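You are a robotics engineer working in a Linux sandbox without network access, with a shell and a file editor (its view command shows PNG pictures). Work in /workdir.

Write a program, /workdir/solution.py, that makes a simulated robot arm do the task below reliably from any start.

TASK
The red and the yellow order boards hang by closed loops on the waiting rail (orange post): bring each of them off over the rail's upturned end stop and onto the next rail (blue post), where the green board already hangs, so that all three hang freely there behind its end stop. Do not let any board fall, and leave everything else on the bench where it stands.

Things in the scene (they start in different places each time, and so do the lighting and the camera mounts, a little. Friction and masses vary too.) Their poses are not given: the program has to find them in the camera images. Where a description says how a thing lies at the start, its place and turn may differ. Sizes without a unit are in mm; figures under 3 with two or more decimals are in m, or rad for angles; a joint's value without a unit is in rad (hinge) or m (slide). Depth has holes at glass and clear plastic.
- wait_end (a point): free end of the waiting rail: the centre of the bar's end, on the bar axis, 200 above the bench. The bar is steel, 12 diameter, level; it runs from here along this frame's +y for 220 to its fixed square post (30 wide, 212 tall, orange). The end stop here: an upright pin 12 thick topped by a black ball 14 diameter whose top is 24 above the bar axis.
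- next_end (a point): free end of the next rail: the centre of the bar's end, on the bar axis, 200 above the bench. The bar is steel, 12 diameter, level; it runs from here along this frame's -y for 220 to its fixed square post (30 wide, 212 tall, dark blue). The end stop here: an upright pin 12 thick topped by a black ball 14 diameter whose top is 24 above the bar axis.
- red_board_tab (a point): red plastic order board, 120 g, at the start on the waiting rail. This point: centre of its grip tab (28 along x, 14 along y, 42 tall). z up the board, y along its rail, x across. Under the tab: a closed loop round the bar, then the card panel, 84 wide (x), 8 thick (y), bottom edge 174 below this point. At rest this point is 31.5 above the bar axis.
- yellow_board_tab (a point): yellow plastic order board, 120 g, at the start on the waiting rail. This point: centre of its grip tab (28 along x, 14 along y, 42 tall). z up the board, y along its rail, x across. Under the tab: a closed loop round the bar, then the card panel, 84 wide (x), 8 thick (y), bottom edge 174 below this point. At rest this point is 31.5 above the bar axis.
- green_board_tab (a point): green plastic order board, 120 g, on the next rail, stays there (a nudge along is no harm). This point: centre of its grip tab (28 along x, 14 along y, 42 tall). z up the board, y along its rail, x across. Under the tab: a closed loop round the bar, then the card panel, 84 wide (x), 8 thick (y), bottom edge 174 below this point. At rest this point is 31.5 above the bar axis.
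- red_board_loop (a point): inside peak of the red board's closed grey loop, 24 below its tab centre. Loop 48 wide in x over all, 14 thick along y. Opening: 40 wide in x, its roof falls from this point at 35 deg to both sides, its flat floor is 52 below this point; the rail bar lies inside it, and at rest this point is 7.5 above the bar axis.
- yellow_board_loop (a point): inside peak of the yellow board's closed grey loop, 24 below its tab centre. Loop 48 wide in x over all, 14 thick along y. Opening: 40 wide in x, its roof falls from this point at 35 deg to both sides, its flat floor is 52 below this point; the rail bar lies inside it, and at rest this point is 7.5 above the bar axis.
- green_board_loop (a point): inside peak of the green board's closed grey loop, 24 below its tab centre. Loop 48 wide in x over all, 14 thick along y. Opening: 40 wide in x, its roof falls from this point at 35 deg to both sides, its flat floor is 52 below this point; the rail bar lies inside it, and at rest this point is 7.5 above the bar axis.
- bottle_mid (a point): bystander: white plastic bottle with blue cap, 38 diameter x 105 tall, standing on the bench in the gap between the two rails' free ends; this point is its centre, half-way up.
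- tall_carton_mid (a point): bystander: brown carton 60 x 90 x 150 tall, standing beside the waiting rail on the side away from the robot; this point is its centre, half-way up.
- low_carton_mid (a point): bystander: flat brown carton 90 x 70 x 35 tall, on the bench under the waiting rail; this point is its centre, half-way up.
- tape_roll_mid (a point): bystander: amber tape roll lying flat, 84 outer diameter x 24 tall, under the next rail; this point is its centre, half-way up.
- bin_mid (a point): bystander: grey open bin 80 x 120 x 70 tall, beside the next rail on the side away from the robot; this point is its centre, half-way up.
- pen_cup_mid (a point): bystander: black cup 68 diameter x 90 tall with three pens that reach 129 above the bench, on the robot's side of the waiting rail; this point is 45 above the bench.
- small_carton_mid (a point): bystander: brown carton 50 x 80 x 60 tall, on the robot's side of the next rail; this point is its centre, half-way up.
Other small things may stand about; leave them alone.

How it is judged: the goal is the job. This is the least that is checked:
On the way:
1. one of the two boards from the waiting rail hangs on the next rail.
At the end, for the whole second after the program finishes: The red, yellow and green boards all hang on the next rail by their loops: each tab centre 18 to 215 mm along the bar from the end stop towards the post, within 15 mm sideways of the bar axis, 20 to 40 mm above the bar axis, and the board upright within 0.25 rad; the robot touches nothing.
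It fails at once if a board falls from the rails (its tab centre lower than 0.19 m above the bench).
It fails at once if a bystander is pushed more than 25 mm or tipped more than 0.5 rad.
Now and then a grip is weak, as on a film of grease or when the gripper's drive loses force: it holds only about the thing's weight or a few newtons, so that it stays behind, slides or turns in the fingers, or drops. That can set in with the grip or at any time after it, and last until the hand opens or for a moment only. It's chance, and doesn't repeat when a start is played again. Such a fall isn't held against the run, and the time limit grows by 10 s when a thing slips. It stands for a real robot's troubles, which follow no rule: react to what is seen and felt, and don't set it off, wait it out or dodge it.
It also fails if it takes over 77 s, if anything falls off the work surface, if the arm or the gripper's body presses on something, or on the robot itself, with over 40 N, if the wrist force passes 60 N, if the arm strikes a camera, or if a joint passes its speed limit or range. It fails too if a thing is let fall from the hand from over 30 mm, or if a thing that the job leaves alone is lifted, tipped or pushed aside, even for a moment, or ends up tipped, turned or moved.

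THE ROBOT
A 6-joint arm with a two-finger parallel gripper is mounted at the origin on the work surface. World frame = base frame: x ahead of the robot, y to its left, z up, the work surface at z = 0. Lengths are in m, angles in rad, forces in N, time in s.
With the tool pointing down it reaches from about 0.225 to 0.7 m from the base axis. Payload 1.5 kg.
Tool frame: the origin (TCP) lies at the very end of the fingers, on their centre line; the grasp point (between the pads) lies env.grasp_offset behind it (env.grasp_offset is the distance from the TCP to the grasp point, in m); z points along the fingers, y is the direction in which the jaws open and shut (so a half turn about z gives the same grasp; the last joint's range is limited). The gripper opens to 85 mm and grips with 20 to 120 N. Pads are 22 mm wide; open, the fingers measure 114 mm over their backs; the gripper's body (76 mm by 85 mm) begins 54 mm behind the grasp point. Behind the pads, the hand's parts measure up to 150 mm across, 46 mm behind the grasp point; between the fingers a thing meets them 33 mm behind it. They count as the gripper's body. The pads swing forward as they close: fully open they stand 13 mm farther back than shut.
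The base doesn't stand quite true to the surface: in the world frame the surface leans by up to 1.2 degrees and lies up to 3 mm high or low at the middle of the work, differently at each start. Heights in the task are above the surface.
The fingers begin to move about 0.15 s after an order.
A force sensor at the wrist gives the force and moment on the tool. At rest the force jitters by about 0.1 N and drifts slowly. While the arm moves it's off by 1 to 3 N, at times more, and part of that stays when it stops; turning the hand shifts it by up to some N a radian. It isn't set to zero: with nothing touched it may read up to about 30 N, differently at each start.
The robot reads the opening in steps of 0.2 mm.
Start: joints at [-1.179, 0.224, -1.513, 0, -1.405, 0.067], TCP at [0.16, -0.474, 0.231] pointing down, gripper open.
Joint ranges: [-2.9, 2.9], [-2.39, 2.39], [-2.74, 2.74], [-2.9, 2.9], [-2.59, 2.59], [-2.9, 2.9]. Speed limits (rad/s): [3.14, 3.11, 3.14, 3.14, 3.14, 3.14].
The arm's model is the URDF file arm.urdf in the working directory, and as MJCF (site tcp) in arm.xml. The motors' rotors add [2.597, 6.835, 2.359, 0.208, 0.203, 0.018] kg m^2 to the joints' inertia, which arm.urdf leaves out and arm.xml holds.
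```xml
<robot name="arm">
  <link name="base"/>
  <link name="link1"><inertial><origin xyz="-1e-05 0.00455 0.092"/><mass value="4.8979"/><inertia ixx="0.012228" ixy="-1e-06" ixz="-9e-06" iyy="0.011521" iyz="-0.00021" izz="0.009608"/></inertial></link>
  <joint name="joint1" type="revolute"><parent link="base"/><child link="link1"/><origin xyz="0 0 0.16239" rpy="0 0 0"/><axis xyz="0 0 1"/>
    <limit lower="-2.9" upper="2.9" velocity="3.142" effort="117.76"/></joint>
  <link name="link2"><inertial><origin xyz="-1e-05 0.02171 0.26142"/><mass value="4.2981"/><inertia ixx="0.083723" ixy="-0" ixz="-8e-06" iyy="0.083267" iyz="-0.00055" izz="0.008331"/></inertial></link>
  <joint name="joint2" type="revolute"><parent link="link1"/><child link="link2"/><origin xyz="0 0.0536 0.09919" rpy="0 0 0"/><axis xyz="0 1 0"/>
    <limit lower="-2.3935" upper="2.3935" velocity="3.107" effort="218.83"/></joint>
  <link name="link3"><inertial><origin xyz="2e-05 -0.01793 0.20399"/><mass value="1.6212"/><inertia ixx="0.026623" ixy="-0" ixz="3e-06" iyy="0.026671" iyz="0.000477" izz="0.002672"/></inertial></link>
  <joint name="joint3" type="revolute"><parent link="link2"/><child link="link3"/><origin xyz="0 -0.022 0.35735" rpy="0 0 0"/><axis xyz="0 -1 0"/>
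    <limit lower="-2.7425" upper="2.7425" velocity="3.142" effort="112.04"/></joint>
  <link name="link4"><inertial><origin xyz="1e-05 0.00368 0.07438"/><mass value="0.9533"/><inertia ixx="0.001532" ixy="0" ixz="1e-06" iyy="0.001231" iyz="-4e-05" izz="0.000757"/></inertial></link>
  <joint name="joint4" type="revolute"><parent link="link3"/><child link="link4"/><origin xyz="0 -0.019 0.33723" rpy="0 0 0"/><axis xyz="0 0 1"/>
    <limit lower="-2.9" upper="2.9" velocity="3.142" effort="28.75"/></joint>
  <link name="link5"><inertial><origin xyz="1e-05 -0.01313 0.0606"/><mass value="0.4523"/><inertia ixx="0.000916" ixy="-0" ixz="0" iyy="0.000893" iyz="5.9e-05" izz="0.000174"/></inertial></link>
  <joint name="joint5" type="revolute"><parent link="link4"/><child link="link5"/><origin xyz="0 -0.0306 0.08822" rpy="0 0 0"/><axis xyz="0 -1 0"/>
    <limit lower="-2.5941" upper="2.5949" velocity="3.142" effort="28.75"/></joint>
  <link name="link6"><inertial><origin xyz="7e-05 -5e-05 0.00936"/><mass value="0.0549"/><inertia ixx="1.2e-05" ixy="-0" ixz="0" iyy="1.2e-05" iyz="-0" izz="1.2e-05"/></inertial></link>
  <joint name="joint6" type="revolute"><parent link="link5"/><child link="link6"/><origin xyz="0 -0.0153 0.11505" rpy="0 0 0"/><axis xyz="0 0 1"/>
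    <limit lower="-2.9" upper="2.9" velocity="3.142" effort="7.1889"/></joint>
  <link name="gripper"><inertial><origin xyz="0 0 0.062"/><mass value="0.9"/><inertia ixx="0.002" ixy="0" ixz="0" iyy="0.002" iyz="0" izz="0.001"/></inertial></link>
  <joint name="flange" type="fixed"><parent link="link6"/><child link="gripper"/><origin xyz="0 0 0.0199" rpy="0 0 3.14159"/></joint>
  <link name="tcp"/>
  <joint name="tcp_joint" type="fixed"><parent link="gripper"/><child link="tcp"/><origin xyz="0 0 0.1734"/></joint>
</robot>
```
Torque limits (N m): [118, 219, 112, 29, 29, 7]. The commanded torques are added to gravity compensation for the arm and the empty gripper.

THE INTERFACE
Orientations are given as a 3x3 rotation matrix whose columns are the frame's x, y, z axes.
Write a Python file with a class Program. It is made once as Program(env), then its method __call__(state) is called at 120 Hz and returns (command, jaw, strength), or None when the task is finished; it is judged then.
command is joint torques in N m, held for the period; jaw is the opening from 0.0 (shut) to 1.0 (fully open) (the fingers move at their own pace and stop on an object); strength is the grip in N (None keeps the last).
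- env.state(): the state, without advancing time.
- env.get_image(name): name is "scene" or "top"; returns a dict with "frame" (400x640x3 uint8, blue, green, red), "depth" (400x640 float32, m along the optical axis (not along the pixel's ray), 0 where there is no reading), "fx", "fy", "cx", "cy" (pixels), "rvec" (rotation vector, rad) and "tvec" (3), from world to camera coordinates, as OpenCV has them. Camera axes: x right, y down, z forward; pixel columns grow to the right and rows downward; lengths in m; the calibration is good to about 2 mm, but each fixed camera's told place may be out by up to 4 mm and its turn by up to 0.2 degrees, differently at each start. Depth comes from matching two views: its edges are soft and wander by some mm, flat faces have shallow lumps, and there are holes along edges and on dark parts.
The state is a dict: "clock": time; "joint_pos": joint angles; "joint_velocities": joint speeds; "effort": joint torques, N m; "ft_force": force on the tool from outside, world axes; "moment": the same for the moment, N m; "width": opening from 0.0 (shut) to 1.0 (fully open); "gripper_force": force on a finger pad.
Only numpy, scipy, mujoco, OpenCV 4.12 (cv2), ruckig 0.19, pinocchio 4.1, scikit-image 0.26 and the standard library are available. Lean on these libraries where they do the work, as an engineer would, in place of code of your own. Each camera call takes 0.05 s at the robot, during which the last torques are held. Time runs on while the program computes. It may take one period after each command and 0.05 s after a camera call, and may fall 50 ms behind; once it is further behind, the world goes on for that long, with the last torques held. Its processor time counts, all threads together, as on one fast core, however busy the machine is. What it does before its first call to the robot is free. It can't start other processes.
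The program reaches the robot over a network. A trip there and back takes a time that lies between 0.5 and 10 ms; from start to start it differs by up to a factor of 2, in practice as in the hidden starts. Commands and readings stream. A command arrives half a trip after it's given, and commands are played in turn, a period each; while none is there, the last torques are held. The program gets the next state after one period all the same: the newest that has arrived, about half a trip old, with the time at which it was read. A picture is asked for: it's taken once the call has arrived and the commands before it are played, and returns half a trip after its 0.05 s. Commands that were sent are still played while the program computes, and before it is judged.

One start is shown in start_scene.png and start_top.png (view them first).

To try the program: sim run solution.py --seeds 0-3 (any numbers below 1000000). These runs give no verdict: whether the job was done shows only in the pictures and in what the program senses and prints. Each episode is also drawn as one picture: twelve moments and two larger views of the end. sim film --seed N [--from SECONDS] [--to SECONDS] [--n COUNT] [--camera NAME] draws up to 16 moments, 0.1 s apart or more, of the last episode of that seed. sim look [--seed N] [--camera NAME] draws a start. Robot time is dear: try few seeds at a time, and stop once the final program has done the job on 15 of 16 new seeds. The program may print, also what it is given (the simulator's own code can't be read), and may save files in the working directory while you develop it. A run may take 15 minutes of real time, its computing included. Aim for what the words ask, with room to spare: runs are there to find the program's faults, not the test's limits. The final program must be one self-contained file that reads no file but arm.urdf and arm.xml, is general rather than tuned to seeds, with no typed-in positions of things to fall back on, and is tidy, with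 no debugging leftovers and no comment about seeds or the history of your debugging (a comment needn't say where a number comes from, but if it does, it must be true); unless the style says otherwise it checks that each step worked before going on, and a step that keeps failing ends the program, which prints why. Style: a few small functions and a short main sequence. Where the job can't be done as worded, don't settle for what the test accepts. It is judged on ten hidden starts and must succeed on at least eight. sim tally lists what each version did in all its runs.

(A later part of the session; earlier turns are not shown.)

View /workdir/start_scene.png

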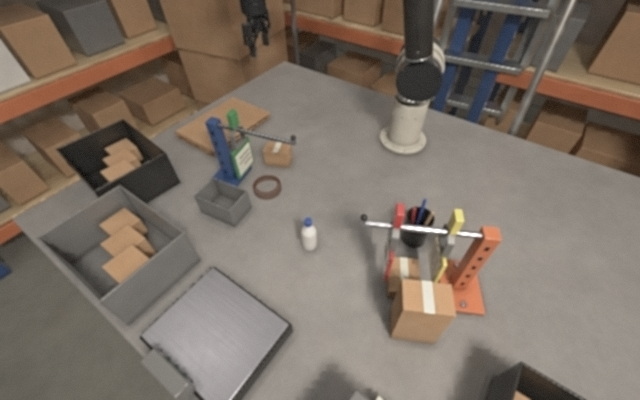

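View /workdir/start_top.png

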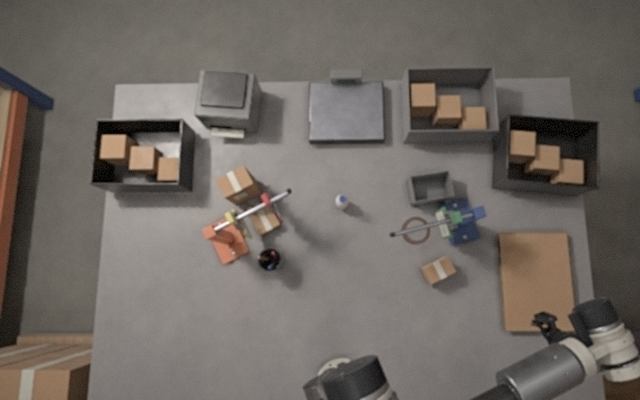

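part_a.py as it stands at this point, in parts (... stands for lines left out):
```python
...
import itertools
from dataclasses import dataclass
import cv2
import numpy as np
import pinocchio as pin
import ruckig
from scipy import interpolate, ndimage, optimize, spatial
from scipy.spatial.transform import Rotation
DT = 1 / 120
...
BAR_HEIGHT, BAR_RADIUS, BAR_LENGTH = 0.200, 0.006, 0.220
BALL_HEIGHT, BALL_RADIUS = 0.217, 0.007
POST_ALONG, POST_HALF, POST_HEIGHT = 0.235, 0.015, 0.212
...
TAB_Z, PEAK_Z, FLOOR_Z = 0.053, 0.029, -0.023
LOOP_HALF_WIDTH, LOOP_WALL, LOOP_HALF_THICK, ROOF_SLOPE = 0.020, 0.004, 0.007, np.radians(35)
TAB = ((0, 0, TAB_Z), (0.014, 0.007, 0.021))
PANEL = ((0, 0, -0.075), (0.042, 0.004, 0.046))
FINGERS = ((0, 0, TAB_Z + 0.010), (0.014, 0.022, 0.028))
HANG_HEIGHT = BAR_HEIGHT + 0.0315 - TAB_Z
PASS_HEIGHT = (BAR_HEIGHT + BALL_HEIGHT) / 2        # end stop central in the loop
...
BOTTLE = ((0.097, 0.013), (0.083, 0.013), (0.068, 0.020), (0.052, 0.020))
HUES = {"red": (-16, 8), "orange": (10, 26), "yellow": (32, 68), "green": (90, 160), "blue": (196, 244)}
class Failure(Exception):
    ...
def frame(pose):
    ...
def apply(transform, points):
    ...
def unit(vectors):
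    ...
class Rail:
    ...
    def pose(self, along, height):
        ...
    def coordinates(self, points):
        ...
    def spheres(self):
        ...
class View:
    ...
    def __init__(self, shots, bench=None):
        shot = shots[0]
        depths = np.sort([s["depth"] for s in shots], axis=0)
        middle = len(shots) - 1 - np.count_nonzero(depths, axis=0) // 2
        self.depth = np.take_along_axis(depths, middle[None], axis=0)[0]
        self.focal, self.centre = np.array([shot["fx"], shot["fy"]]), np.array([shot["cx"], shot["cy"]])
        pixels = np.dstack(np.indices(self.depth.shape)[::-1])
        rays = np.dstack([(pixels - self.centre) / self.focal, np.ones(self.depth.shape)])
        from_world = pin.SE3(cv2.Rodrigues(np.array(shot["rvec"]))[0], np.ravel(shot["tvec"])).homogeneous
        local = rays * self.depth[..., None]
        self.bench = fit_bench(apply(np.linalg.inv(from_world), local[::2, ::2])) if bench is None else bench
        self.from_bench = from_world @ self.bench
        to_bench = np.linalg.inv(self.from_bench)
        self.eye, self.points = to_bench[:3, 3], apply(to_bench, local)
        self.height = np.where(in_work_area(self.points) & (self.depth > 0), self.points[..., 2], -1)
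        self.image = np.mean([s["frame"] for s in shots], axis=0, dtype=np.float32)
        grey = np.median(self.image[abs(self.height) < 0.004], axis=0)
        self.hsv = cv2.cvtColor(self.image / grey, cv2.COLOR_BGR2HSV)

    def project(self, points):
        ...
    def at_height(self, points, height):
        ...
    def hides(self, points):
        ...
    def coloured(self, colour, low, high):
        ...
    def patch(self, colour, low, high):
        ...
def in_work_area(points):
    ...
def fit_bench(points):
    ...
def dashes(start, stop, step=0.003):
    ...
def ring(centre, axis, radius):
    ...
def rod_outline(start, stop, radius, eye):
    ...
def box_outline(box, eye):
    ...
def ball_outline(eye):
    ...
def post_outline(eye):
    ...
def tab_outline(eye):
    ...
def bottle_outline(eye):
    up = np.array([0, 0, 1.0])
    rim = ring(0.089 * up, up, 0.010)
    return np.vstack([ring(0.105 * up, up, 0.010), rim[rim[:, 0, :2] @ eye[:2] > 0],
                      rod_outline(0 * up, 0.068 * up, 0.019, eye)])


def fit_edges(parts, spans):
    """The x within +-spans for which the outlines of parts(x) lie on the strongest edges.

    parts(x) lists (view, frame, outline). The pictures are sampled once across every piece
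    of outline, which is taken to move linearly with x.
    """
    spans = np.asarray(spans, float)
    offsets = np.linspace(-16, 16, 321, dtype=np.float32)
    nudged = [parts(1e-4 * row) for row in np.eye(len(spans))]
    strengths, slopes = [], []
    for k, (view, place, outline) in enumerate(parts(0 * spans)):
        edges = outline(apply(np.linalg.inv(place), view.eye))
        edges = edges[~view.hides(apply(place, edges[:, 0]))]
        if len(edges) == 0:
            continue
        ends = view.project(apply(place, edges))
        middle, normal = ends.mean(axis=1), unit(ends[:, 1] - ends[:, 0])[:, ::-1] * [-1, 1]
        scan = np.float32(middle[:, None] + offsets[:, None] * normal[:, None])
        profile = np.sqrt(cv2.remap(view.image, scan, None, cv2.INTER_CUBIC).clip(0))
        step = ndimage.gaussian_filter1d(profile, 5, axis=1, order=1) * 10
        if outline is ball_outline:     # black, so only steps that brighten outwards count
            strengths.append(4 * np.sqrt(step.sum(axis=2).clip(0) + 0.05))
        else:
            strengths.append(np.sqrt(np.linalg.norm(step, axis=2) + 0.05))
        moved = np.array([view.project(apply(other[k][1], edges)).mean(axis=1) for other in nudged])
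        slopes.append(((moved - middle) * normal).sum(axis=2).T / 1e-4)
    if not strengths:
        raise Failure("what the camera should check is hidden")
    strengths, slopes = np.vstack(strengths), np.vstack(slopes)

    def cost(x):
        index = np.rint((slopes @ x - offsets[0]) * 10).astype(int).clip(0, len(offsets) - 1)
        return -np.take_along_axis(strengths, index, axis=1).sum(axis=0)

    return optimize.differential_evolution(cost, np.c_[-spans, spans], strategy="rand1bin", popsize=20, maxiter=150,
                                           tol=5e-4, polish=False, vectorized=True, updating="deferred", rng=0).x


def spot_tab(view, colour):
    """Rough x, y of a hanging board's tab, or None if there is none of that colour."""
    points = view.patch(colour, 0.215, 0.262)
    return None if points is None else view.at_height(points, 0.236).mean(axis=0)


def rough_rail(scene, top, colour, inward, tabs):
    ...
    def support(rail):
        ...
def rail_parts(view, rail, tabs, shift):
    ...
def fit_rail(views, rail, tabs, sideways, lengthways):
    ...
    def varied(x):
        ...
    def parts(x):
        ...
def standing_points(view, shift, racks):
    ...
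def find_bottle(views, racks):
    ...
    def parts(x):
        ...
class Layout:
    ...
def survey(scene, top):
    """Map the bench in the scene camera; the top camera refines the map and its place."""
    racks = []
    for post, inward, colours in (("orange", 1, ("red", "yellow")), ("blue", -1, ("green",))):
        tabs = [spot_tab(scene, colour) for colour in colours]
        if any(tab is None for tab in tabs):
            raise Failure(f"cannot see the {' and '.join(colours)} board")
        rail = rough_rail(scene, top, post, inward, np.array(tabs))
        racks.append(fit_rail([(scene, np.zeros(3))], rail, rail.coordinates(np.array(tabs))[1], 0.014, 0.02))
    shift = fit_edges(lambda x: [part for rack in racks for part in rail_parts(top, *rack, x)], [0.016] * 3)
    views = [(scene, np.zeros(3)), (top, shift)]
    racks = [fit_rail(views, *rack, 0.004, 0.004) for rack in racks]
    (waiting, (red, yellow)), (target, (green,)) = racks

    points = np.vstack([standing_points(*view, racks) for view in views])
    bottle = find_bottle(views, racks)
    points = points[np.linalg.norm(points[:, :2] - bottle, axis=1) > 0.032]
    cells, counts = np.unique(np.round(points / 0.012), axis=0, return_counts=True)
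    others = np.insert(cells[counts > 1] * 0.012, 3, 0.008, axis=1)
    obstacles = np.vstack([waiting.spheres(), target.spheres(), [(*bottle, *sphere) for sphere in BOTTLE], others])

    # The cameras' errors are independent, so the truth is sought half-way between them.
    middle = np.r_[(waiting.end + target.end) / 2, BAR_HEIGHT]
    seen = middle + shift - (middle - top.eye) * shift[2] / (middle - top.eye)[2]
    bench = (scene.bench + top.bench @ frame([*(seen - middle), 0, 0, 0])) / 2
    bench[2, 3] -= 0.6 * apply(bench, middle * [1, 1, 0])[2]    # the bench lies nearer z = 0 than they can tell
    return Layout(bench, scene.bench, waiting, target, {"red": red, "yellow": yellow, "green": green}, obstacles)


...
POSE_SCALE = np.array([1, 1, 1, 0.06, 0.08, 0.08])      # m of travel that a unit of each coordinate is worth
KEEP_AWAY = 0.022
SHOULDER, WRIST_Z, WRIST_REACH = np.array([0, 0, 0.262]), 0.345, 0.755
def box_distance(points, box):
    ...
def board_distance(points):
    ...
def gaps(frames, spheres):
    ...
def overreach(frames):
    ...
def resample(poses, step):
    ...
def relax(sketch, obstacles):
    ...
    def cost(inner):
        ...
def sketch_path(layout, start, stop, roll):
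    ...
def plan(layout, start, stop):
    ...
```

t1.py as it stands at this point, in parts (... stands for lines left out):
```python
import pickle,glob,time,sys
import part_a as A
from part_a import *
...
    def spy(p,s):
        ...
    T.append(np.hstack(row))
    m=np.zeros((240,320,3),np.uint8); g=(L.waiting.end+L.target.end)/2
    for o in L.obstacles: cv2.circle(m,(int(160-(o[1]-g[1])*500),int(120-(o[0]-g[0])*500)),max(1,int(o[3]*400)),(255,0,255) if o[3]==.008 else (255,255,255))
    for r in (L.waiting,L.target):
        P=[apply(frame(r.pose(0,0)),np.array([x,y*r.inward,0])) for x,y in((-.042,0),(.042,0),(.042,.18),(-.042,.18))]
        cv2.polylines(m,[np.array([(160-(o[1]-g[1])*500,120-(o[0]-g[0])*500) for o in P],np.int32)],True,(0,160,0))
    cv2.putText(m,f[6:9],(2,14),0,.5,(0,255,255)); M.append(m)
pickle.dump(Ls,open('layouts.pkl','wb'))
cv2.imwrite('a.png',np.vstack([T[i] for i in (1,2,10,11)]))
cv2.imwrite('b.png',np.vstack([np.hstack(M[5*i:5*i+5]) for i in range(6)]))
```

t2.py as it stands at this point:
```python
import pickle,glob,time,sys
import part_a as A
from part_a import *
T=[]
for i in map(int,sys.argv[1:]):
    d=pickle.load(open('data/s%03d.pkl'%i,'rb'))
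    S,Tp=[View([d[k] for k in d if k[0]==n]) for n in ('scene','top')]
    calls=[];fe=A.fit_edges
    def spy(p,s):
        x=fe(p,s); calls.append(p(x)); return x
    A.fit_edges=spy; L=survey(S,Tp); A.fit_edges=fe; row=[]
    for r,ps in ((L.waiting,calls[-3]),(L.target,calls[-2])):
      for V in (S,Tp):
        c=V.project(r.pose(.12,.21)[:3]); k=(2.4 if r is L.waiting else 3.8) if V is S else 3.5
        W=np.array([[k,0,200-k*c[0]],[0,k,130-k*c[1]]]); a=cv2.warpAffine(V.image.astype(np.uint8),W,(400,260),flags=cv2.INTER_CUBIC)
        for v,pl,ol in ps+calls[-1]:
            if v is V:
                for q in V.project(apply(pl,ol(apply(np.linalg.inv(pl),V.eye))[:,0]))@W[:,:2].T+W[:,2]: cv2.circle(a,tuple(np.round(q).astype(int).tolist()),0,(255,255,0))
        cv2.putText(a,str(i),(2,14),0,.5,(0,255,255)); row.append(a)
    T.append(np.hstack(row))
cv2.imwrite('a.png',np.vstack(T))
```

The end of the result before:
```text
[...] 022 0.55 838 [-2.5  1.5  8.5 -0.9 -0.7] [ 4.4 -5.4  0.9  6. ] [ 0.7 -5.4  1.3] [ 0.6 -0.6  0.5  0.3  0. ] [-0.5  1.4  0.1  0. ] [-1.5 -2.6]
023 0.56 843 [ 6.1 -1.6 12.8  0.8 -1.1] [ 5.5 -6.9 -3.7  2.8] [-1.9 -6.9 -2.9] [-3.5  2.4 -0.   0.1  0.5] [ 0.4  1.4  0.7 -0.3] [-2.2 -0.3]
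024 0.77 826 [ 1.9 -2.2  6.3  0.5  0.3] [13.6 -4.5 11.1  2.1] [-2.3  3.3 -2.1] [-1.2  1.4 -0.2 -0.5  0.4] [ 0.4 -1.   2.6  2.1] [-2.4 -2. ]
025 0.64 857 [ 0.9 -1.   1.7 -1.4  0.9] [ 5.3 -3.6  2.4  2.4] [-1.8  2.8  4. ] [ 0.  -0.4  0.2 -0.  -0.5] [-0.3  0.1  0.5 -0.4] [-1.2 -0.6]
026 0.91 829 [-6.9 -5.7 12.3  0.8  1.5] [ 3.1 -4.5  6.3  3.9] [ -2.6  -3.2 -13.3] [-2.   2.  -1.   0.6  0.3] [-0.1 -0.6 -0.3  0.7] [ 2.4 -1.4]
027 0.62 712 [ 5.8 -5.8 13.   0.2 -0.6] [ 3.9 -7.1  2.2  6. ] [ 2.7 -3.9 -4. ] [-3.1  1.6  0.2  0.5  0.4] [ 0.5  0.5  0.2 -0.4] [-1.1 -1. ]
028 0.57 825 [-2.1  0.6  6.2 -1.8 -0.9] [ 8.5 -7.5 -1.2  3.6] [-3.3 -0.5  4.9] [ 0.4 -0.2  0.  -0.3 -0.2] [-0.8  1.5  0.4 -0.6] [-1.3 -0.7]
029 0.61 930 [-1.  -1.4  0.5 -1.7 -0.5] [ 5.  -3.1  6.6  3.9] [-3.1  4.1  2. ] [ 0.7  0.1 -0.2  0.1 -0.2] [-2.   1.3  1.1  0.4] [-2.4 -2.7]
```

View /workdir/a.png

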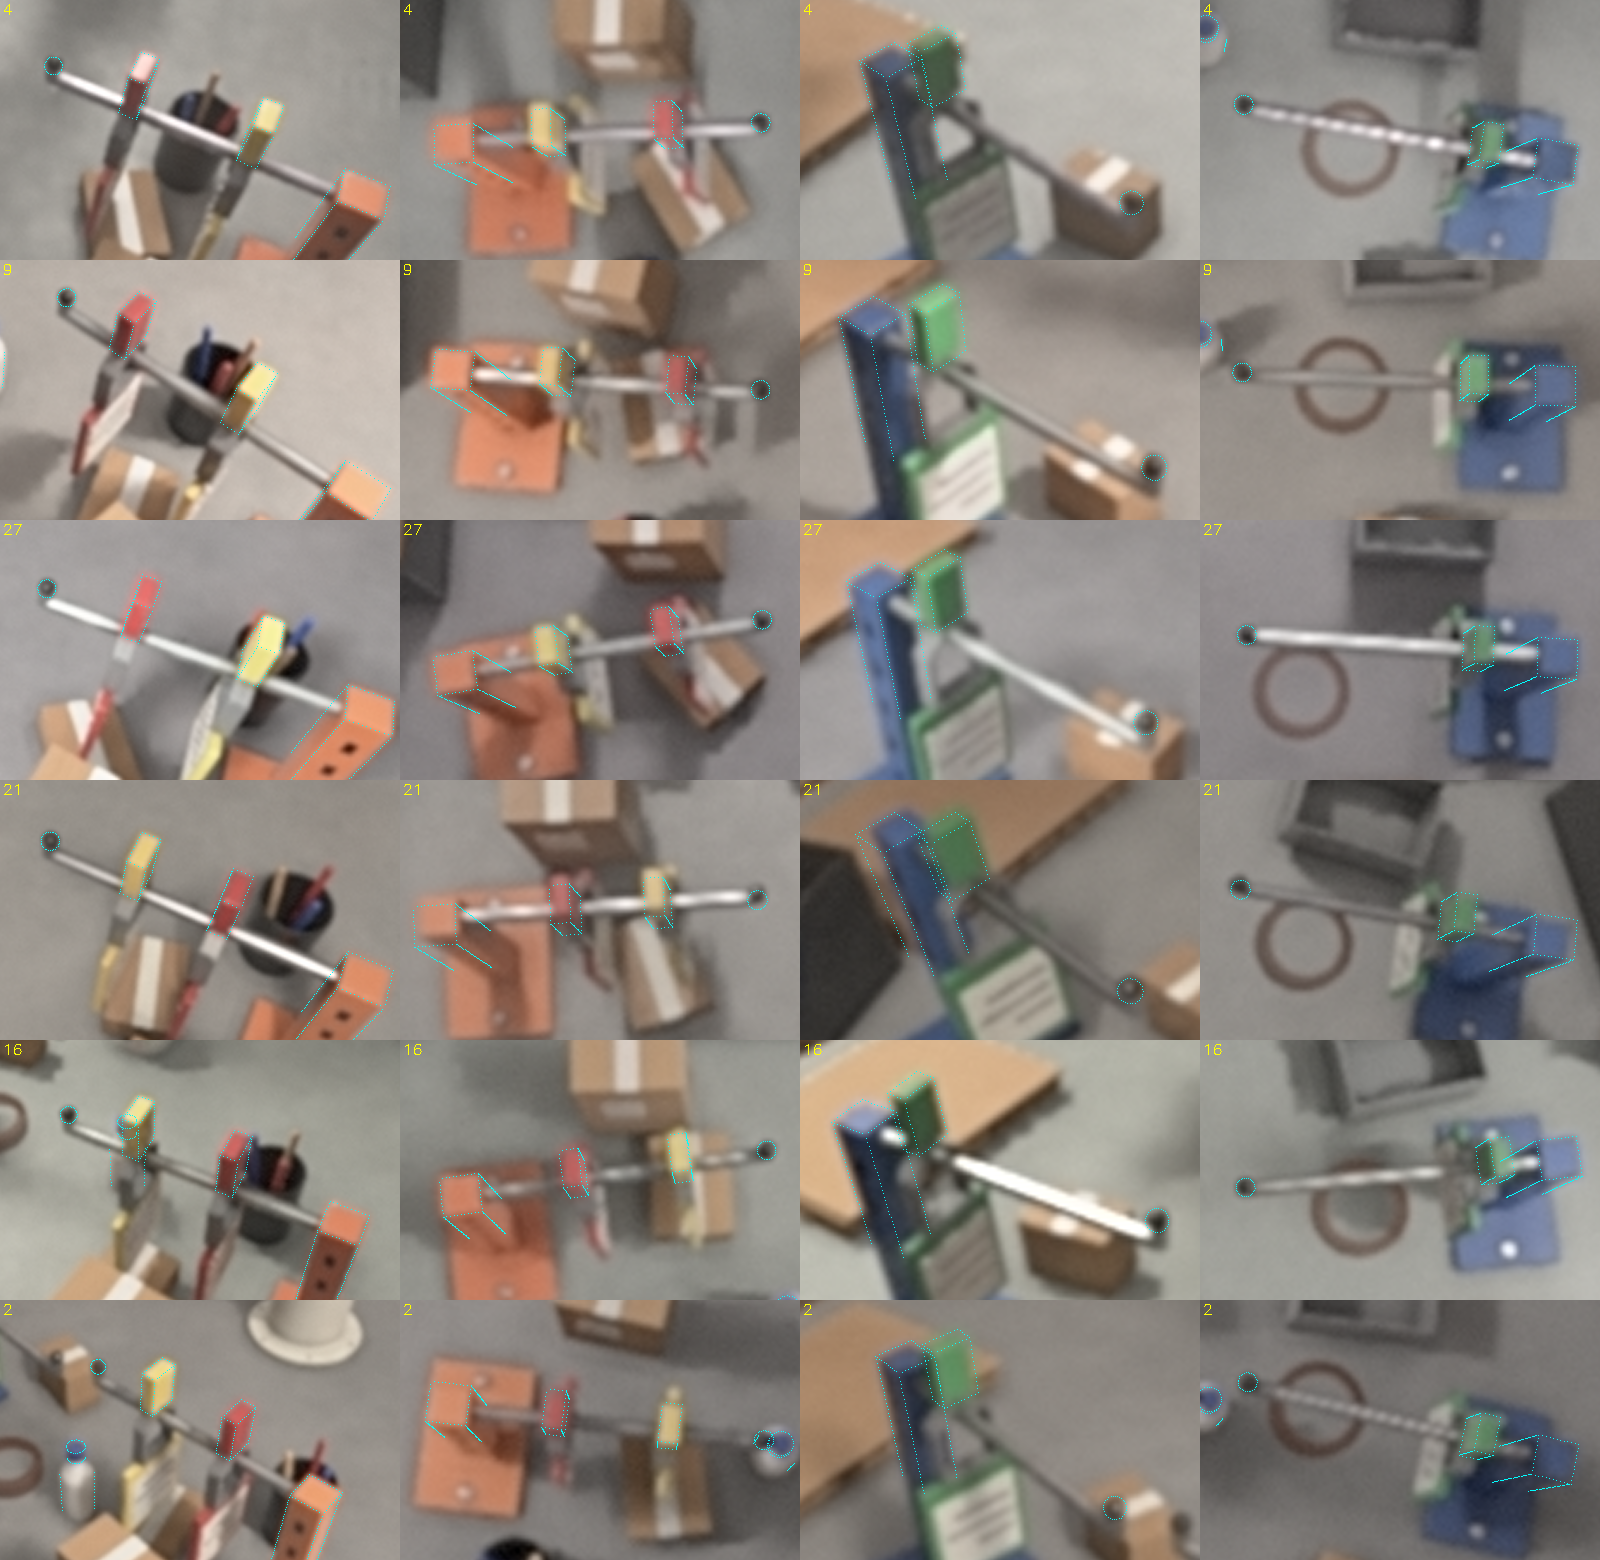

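```bash
cd /workdir; python - <<'E'
t=open('part_a.py').read()
t=t.replace('''    points = view.patch(colour, 0.215, 0.262)
    return None if points is None else view.at_height(points, 0.236).mean(axis=0)
''','''    patch = view.patch(colour, 0.215, 0.262)
    if patch is None:
        return None
    points = view.points[(view.height > 0.215) & (view.height < 0.262)]     # with the faces that glare has bleached
    near = np.linalg.norm(points[:, :2] - np.median(patch[:, :2], axis=0), axis=1) < 0.024
    return view.at_height(points[near], 0.234).mean(axis=0)
''')
t=t.replace('''        profile = np.sqrt(cv2.remap(view.image, scan, None, cv2.INTER_CUBIC).clip(0))
        step = ndimage.gaussian_filter1d(profile, 5, axis=1, order=1) * 10
        if outline is ball_outline:     # black, so only steps that brighten outwards count
            strengths.append(4 * np.sqrt(step.sum(axis=2).clip(0) + 0.05))
        else:
            strengths.append(np.sqrt(np.linalg.norm(step, axis=2) + 0.05))
''','''        strengths.append(edge_strength(cv2.remap(view.image, scan, None, cv2.INTER_CUBIC), outline is ball_outline))
''')
t=t.replace('''def fit_edges''','''def edge_strength(profiles, black):
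    """Strength of the colour step along each profile; round a black thing only brightening counts."""
    steps = ndimage.gaussian_filter1d(np.sqrt(profiles.clip(0, 1 if black else 2)), 5, axis=1, order=1)
    strength = 16 * steps.sum(axis=2).clip(0) if black else np.linalg.norm(steps, axis=2)
    return np.sqrt(strength + 0.0005)


def fit_edges''')
t=t.replace('''        self.image = np.mean([s["frame"] for s in shots], axis=0, dtype=np.float32)
        grey = np.median(self.image[abs(self.height) < 0.004], axis=0)
        self.hsv = cv2.cvtColor(self.image / grey, cv2.COLOR_BGR2HSV)
''','''        image = np.mean([s["frame"] for s in shots], axis=0, dtype=np.float32)
        self.image = image / np.median(image[abs(self.height) < 0.004], axis=0)     # the bench becomes (1, 1, 1)
        self.hsv = cv2.cvtColor(self.image, cv2.COLOR_BGR2HSV)
''')
t=t.replace('''    shift = fit_edges(lambda x: [part for rack in racks for part in rail_parts(top, *rack, x)], [0.016] * 3)
    views = [(scene, np.zeros(3)), (top, shift)]
    racks = [fit_rail(views, *rack, 0.004, 0.004) for rack in racks]
''','''    for span in (0.012, 0.004):
        shift = fit_edges(lambda x: [part for rack in racks for part in rail_parts(top, *rack, x)], [0.02, 0.02, 0.012])
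        views = [(scene, np.zeros(3)), (top, shift)]
        racks = [fit_rail(views, *rack, span, span) for rack in racks]
''').replace("[1], 0.014, 0.02))","[1], 0.016, 0.022))")
open('part_a.py','w').write(t)
E
sed -i 's/V.image.astype(np.uint8)/(V.image*130).clip(0,255).astype(np.uint8)/' t1.py t2.py; sed -i 's/calls\[3:\]/calls[-3:]/' t1.py
export OMP_NUM_THREADS=1 OPENBLAS_NUM_THREADS=1; python t1.py && python t2.py 4 19 21 13 8 1
cat > t3.py <<'E'
import pickle,time,sys
import part_a as A
from part_a import *
np.set_printoptions(suppress=True,linewidth=220,precision=1)
Ls=pickle.load(open('layouts.pkl','rb'))
for k,L in Ls.items():
    s=min(L.tabs['red'],L.tabs['yellow']); o=[]
    for roll in (0,.4,-.4):
        t=time.process_time(); p=relax(sketch_path(L,s,L.tabs['green']-.055,roll),L.obstacles); F=frame(p); G=gaps(F[:,None],L.obstacles)
        o.append('%.1fs rail %.1f bot %.1f oth %.0f reach %.0f tilt %s |'%(time.process_time()-t,G[:,:68].min()*1e3,G[:,68:72].min()*1e3,G[:,72:].min()*1e3,overreach(F).max()*1e3,np.degrees(abs(p[:,3:]).max(0)).round()))
        if G.min()>.0075: break
    print(k,*o)
E
python t3.py
```

View /workdir/a.png

View /workdir/b.png

```text
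000 0.89 933 [-7.2  2.2  5.   0.1 -1.7] [ 6.5  1.1 -3.4 -3.3] [ 1.5 -4.5  6.3] [0.7 0.5 0.2 0.9 5.1] [-1.3 -0.1  2.1 -3.8] [ 1.7 -4.6  4.3] [ 0.1 -0.4  0.1  0.1  0.4] [-0.1  0.1 -0.1  0.1] [-1.2  0.8]
001 0.91 965 [ 1.  -5.6  0.5  0.2  0. ] [11.9 -4.6  1.7 -3.8] [-11.2   1.9  11.9] [ 1.8  0.8 -0.6 -0.4  0.2] [-4.5  0.8  2.3 -0.7] [-10.3   2.7  12. ] [ 0.3 -0.1 -0.  -0.   0.1] [-0.6 -0.6  0.9  0.9] [-1.9  1. ]
002 0.85 771 [-2.4 -0.2  9.8 -2.2 -1. ] [ 4.2 -3.3  3.6  4.2] [ 6.1 -1.2 -1.7] [ 1.8 -0.2 -0.2  0.9  0.3] [-2.   0.6  1.3 -2.7] [ 6.  -1.  -1.2] [-0.  -0.  -0.1 -0.8  0. ] [-0.1 -0.1  0.1  0.5] [-3.2 -2. ]
003 1.17 942 [ 2.5  1.1 12.5 -1.5 -0.8] [ 4.3 -2.7  5.4  0.4] [ 2.5 -2.4 -8.2] [-0.5  0.5  0.   1.2 -0.6] [ 0.2 -0.9  0.1 -1.2] [ 2.4 -2.6 -8.9] [ 0.1 -0.1  0.1  0.2  0.2] [ 0.3  0.1  0.1 -0.3] [-0.5 -1. ]
004 0.82 867 [-2.3  0.1  9.2  0.3 -1.1] [ 4.7 -2.1  1.9  3.4] [-1.5 -3.3  1.5] [ 1.7  0.6 -0.2  0.1 -0.1] [-1.3 -0.8  0.6 -1.3] [-1.3 -3.1  0.7] [ 0.4  0.1 -0.1  0.8  0.3] [-0.1  0.   0.3  0.6] [ 0.9 -1.6]
005 0.80 718 [-4.1  4.9  3.2 -1.1 -0.8] [ 9.2 -0.9  2.5 -0.5] [-1.7  0.   2.7] [ 0.3  2.3 -0.3  0.   0.4] [-6.3 -0.7  1.8  0.4] [-1.3  0.5  2.3] [-0.1 -0.2 -0.  -0.  -0.2] [-0.3  0.2  1.   0.3] [-0.9  0.3]
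006 0.75 809 [-2.  -1.2  6.7 -0.1 -1.5] [-1.6 -3.1  5.2  1.5] [-1.7 -1.6 -6.9] [-0.6 -1.4 -0.4  0.3 -0. ] [ 0.6 -0.6 -0.7  0.4] [-1.7 -1.6 -8.6] [ 0.3 -0.3  0.1  0.  -0.1] [ 0.1  0.   0.2 -0.2] [1.4 0.6]
007 0.76 1056 [ 6.1 -0.9 11.  -0.8 -1. ] [1.6 0.6 4.  0.4] [  3.3  -2.5 -11.7] [-4.6  1.1  0.6 -0.3  0.4] [0.4 1.1 0.  0.7] [  3.6  -2.4 -12. ] [ 0.  -0.3 -0.1 -0.1  0.2] [-0.4 -0.3  0.1  0.1] [-1.4 -1.7]
008 0.89 892 [ 0.  -2.   5.9 -1.1 -3.1] [10.8 -0.6 -6.2  0.8] [-10.7  -3.6  10. ] [1.5 2.7 1.3 1.4 0.8] [-6.1  0.3  1.7 -3.4] [-11.   -4.6   7.5] [ 0.2  0.6  0.8 -0.2  0.9] [3.2 0.9 0.9 0.3] [-5.6 -0.3]
009 0.79 850 [-0.3 -2.2  8.1  0.4 -0.6] [ 6.  -2.6  3.2  1.1] [ 10.   -0.6 -12. ] [-0.5  0.6  0.1  0.1  0.2] [-1.4  0.9  0.6 -1.8] [ 9.5 -1.3 -7.9] [-0.4 -0.3 -0.  -0.4 -0. ] [-0.1  0.2 -0.5 -0.6] [ 0.6 -0.3]
010 0.79 902 [-5.9  3.   5.8 -3.6 -0.2] [ 0.6  0.5 -0.3 -3.1] [-4.5 -3.9  7.8] [ 0.   1.5 -0.1  2.1  0.3] [-0.6  0.3  0.8  0.4] [-4.2 -3.8  7.8] [-0.6  0.9 -0.   0.2  0.1] [-0.1 -0.3  0.1  0.3] [0.8 1. ]
011 0.93 876 [-0.8  1.5  7.1  0.2 -0.1] [ 9.8 -1.5 -1.1 -0.1] [-5.8 -1.6  7.4] [1.8 0.4 0.  0.7 0.4] [-5.7  0.5  1.4 -2.6] [-5.9 -1.7  8.7] [ 0.   0.1  0.2 -0.4  0.4] [ 1.   0.3  1.  -0.9] [-0.5  0.1]
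012 0.91 824 [-0.7  0.4  5.9  0.5 -0.8] [10.2 -1.4  2.7  1.6] [-4.   0.2  4.2] [ 0.7 -0.3  0.2 -0.4 -0.2] [-10.7  -0.2   1.2   0.9] [-4.5 -1.2  8.5] [ 0.2 -0.2  0.1  0.1  0.2] [ 1.2  0.4  1.5 -1.5] [-2.  0.]
013 0.82 928 [ 5.9 -1.6  9.3 -1.3 -0.7] [ 1.7 -4.1  5.7  4.4] [  2.3  -2.2 -12. ] [-5.1  1.8 -0.2  0.5  0.7] [ 0.4  1.2  0.2 -2.5] [ 1.7 -1.1 -1.5] [-0.9  0.2  0.   0.3 -0.5] [-0.2  0.1  0.1 -0.7] [-0.8 -1.3]
014 1.23 955 [ 0.7  0.6  3.7  0.5 -1.9] [2.4 0.  3.3 1.5] [-3.6  0.3  3.4] [-0.9  0.8 -0.1 -0.1  0.6] [-0.3  0.9  0.2 -0.1] [-3.6  0.3  3.5] [ 0.1 -0.4  0.   0.1 -0. ] [-0.2 -0.1  0.1 -0. ] [-1.6 -1.7]
015 0.84 890 [ 2.2 -0.9  0.4 -0.1  0.3] [ 7.9 -5.8  5.8  3.6] [ 2.3  3.5 -9.6] [ 0.  -0.4 -0.2 -0.5  0.3] [-4.1  0.9  1.4  0. ] [ 3.1  3.4 -8.8] [-0.2 -0.5 -0.4  0.3 -0.4] [-0.1 -0.   0.3 -0.3] [0.7 0.1]
016 0.88 900 [ 3.9 -4.1 16.1  1.  -1.1] [ 6.2 -5.6  0.1  3.9] [ -0.1  -6.3 -12. ] [-3.1  1.4  0.1  0.1  0.4] [-0.2  1.9  0.  -1.7] [ -0.5  -6.4 -12. ] [ 0.4 -0.  -0.1 -0.1  0. ] [ 0.4 -0.1 -0.1  0.3] [0.3 0.4]
017 0.78 945 [-3.3  4.6  3.4  1.4  0. ] [-0.3 -0.8  1.8  3.9] [-13.6   1.7   7.2] [ 0.7 -0.1  0.4 -0.4  0.1] [-0.9  1.5  1.4 -0.5] [-14.    1.9  10.8] [ 0.   0.1 -0.1  0.1  0.1] [ 0.2 -0.3 -0.2 -0.4] [-2.4  0.4]
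018 0.89 936 [-3.4 -1.1  4.8  0.3 -0.6] [ 5.2 -1.9 -2.7 -0.2] [-3.4 -2.2 11.9] [ 1.3 -0.6  0.5  0.   0.3] [-0.9 -0.5  1.2  3.1] [-3.7 -2.2 11.9] [ 0.3  0.2  0.   0.  -0.2] [0.1 0.3 0.1 0.1] [-2.7  0.6]
019 1.04 1029 [ 0.  -1.2  4.  -0.1 -0.7] [ 8.1  1.7 -2.7  3.6] [ 3.6 -1.9 12. ] [ 0.3 -0.   0.3  0.2  0.2] [-2.9  0.3  2.2 -0.2] [ 4.  -1.5 12. ] [ 0.   0.  -0.1 -0.3 -0.1] [0.3 0.  1.4 0.5] [ 1.7 -2.5]
020 1.06 874 [-1.9 -0.3  7.4 -0.1  0.3] [ 6.9 -2.4 -6.4  0.4] [-6.8 -4.   7.9] [-0.1 -0.6  1.   0.2  0. ] [-7.1  1.8 -1.3  1.1] [-6.8 -4.6 11.6] [-0.3 -0.5  0.8 -0.1  0.4] [ 0.6 -0.1  0.9 -0.7] [-3.3 -1.2]
021 0.82 1175 [-1.1  0.7  1.8 -0.7 -0.3] [ 5.4  7.6 10.8 -5.8] [-3.1  3.6  5.3] [ 0.8  6.3 -0.5 -0.1  0.4] [-2.8 -0.7 -0.1  2.1] [-1.5  4.2  8.1] [-0.1 -1.6  0.1 -0.1  0.1] [-0.7 -1.   0.9  0.3] [ 0.5 -1.3]
022 0.78 820 [-2.5  1.7  8.8 -0.4 -0.2] [ 4.9 -5.3 -0.5  5.1] [-0.  -6.4  0.6] [ 0.5 -0.5  0.2  0.8  0.4] [-0.5  1.8  0.6 -1.8] [-0.2 -6.5 -1.2] [-0.1 -0.1 -0.1 -0.2 -0.2] [0.2 0.6 0.2 0.1] [-0.9 -2.3]
023 0.90 874 [ 6.  -1.6 12.8  0.9 -1. ] [ 5.2 -4.5 -3.4  0.9] [-1.8 -6.6 -7.3] [-3.   2.4  0.8 -0.1  0.3] [ 0.7  1.5  0.7 -0.4] [-1.9 -6.4 -6.4] [-0.5  0.3 -0.4 -0.2  0.1] [ 0.   0.3  0.2 -0.3] [-2.  0.]
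024 0.76 840 [ 0.8 -1.5  6.1  0.1  0.1] [11.9 -1.3 10.3 -0.3] [-2.7  2.9  0.1] [-0.4  0.9 -0.  -0.3  0.2] [-8.7 -0.1  4.4  0.3] [-2.3  4.2 -4.6] [-0.   0.1 -0.2 -0.1  0.1] [ 0.1 -0.1  0.5  1.6] [-2.  -2.3]
025 0.76 823 [ 1.1 -0.8  1.5 -1.1  0.1] [ 5.6 -0.6  2.6  1.4] [-2.4  3.2  2.2] [-0.  -0.1  0.5  0.1 -0.7] [-0.6 -0.1  0.7  0.6] [-1.4  3.3 -1.2] [-0.1  0.1 -0.1  0.2 -0. ] [-0.1  0.1 -0.1  0.4] [-0.9 -0.6]
026 0.93 799 [ 1.  -2.1 10.5 -0.1 -0.3] [14.3 -2.6  0.9  1.6] [-4.5 -7.4  8.9] [ 0.8  1.3 -0.2 -0.2 -0.5] [-9.  -1.3  3.1  3.3] [-3.8 -3.8 -5.8] [ 0.3  0.3 -0.4 -0.2 -0.3] [ 1.6 -0.4  2.2 -4.2] [ 1.4 -1.6]
027 0.81 690 [ 4.5 -5.4 12.7  0.4 -0.9] [ 4.  -6.3  0.9  5. ] [ 2.7 -4.6 -3.4] [-2.5  1.   0.4  0.7  0.5] [-0.1  0.6  0.4 -2.5] [ 2.3 -5.  -0.5] [ 0.   0.4 -0.1 -0.1  0.2] [ 0.1  0.6 -0.2 -0.4] [-1.2 -0.5]
028 0.76 813 [-2.5  0.5  6.2 -1.6 -1.2] [ 7.1 -3.3 -0.6  2.3] [-3.1 -0.4  5.3] [ 0.4 -0.4 -0.  -0.2 -0.1] [-0.1  0.2  0.6  0. ] [-3. -0.  3.] [-0.   0.3 -0.1 -0.3  0. ] [ 0.  -0.1  0.2  0.6] [-1.4 -1. ]
029 0.77 934 [-3.5  1.5  0.1 -1.7 -0.7] [ 4.8 -2.8  6.3  1.6] [-3.3  4.2  5.1] [ 0.3  0.  -0.2  0.  -0. ] [-1.7  0.7  0.8  0.4] [-3.4  4.   4.3] [ 0.   0.6 -0.   0.2 -0.2] [-0.2  0.3  0.1 -0. ] [-2.4 -2.7]
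000 0.6s rail 5.2 bot 12.0 oth 53 reach 0 tilt [76. 16. 21.] | 0.6s rail 5.1 bot 12.1 oth 50 reach 0 tilt [77. 15. 25.] | 0.5s rail 5.4 bot 1.4 oth 39 reach 0 tilt [76. 35. 30.] |
001 0.2s rail 7.7 bot 37.3 oth 42 reach 0 tilt [32.  0.  6.] |
002 0.2s rail 5.9 bot 10.5 oth 40 reach 0 tilt [17.  4. 17.] | 0.2s rail 6.4 bot 12.0 oth 49 reach 0 tilt [15. 39.  5.] | 0.3s rail 6.0 bot 11.9 oth 28 reach 0 tilt [16. 41. 10.] |
003 0.4s rail 7.8 bot 109.3 oth 42 reach 0 tilt [23.  0.  7.] |
004 0.2s rail 7.7 bot 18.6 oth 42 reach 0 tilt [9. 1. 6.] |
005 0.3s rail 7.6 bot 15.2 oth 43 reach 0 tilt [13.  4.  9.] |
006 0.2s rail 7.7 bot 15.8 oth 40 reach 0 tilt [14.  4.  7.] |
007 0.3s rail 7.9 bot 19.3 oth 25 reach 0 tilt [17.  0.  9.] |
008 0.2s rail 7.7 bot 14.4 oth 30 reach 0 tilt [ 7. 17.  6.] |
009 0.2s rail 7.5 bot 15.0 oth 46 reach 0 tilt [ 7. 14. 10.] |
010 0.3s rail 7.9 bot 25.1 oth 31 reach 0 tilt [17.  1. 11.] |
011 0.2s rail 7.7 bot 22.1 oth 29 reach 0 tilt [18.  0.  6.] |
012 0.2s rail 7.4 bot 41.9 oth 45 reach 0 tilt [10.  0.  6.] | 0.4s rail 8.4 bot 78.7 oth 32 reach 0 tilt [10. 20. 13.] |
013 0.3s rail 7.7 bot 38.2 oth 41 reach 0 tilt [25.  0.  8.] |
014 0.3s rail 7.8 bot 15.7 oth 21 reach 0 tilt [11.  2.  9.] |
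015 0.2s rail 7.5 bot 17.9 oth 40 reach 0 tilt [21.  1.  7.] |
016 0.2s rail 7.5 bot 18.7 oth 27 reach 0 tilt [7. 0. 5.] |
017 0.2s rail 7.8 bot 15.7 oth 31 reach 0 tilt [23.  1.  8.] |
018 0.3s rail 7.9 bot 21.5 oth 29 reach 0 tilt [ 3.  0. 10.] |
019 0.1s rail 6.8 bot 12.5 oth 34 reach 0 tilt [26.  0.  1.] | 0.4s rail 8.3 bot 17.3 oth 34 reach 0 tilt [32. 20. 14.] |
020 0.3s rail 6.0 bot 14.3 oth 41 reach 0 tilt [15.  3. 21.] | 0.3s rail 7.7 bot 13.0 oth 41 reach 0 tilt [14. 32. 10.] |
021 0.3s rail 8.0 bot 17.0 oth 48 reach 0 tilt [10.  2.  9.] |
022 0.2s rail 7.5 bot 15.7 oth 36 reach 0 tilt [16.  2.  6.] |
023 0.2s rail 7.8 bot 17.3 oth 36 reach 0 tilt [9. 2. 8.] |
024 0.3s rail 7.6 bot 17.5 oth 42 reach 0 tilt [25.  1.  6.] |
025 0.3s rail 6.0 bot 8.3 oth 48 reach 0 tilt [69. 13. 21.] | 0.4s rail 7.9 bot 13.8 oth 48 reach 0 tilt [65. 22. 10.] |
026 0.3s rail 7.8 bot 16.7 oth 37 reach 0 tilt [17.  6.  9.] |
027 0.3s rail 7.9 bot 16.4 oth 41 reach 0 tilt [11.  3. 10.] |
028 0.3s rail 7.9 bot 14.4 oth 38 reach 0 tilt [13. 15. 10.] |
029 0.4s rail 6.2 bot -16.1 oth 28 reach 0 tilt [43. 10. 43.] | 0.4s rail 7.2 bot 13.7 oth 41 reach 0 tilt [44. 28. 14.] | 0.4s rail 6.3 bot -15.5 oth 29 reach 0 tilt [45. 24. 41.] |
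```

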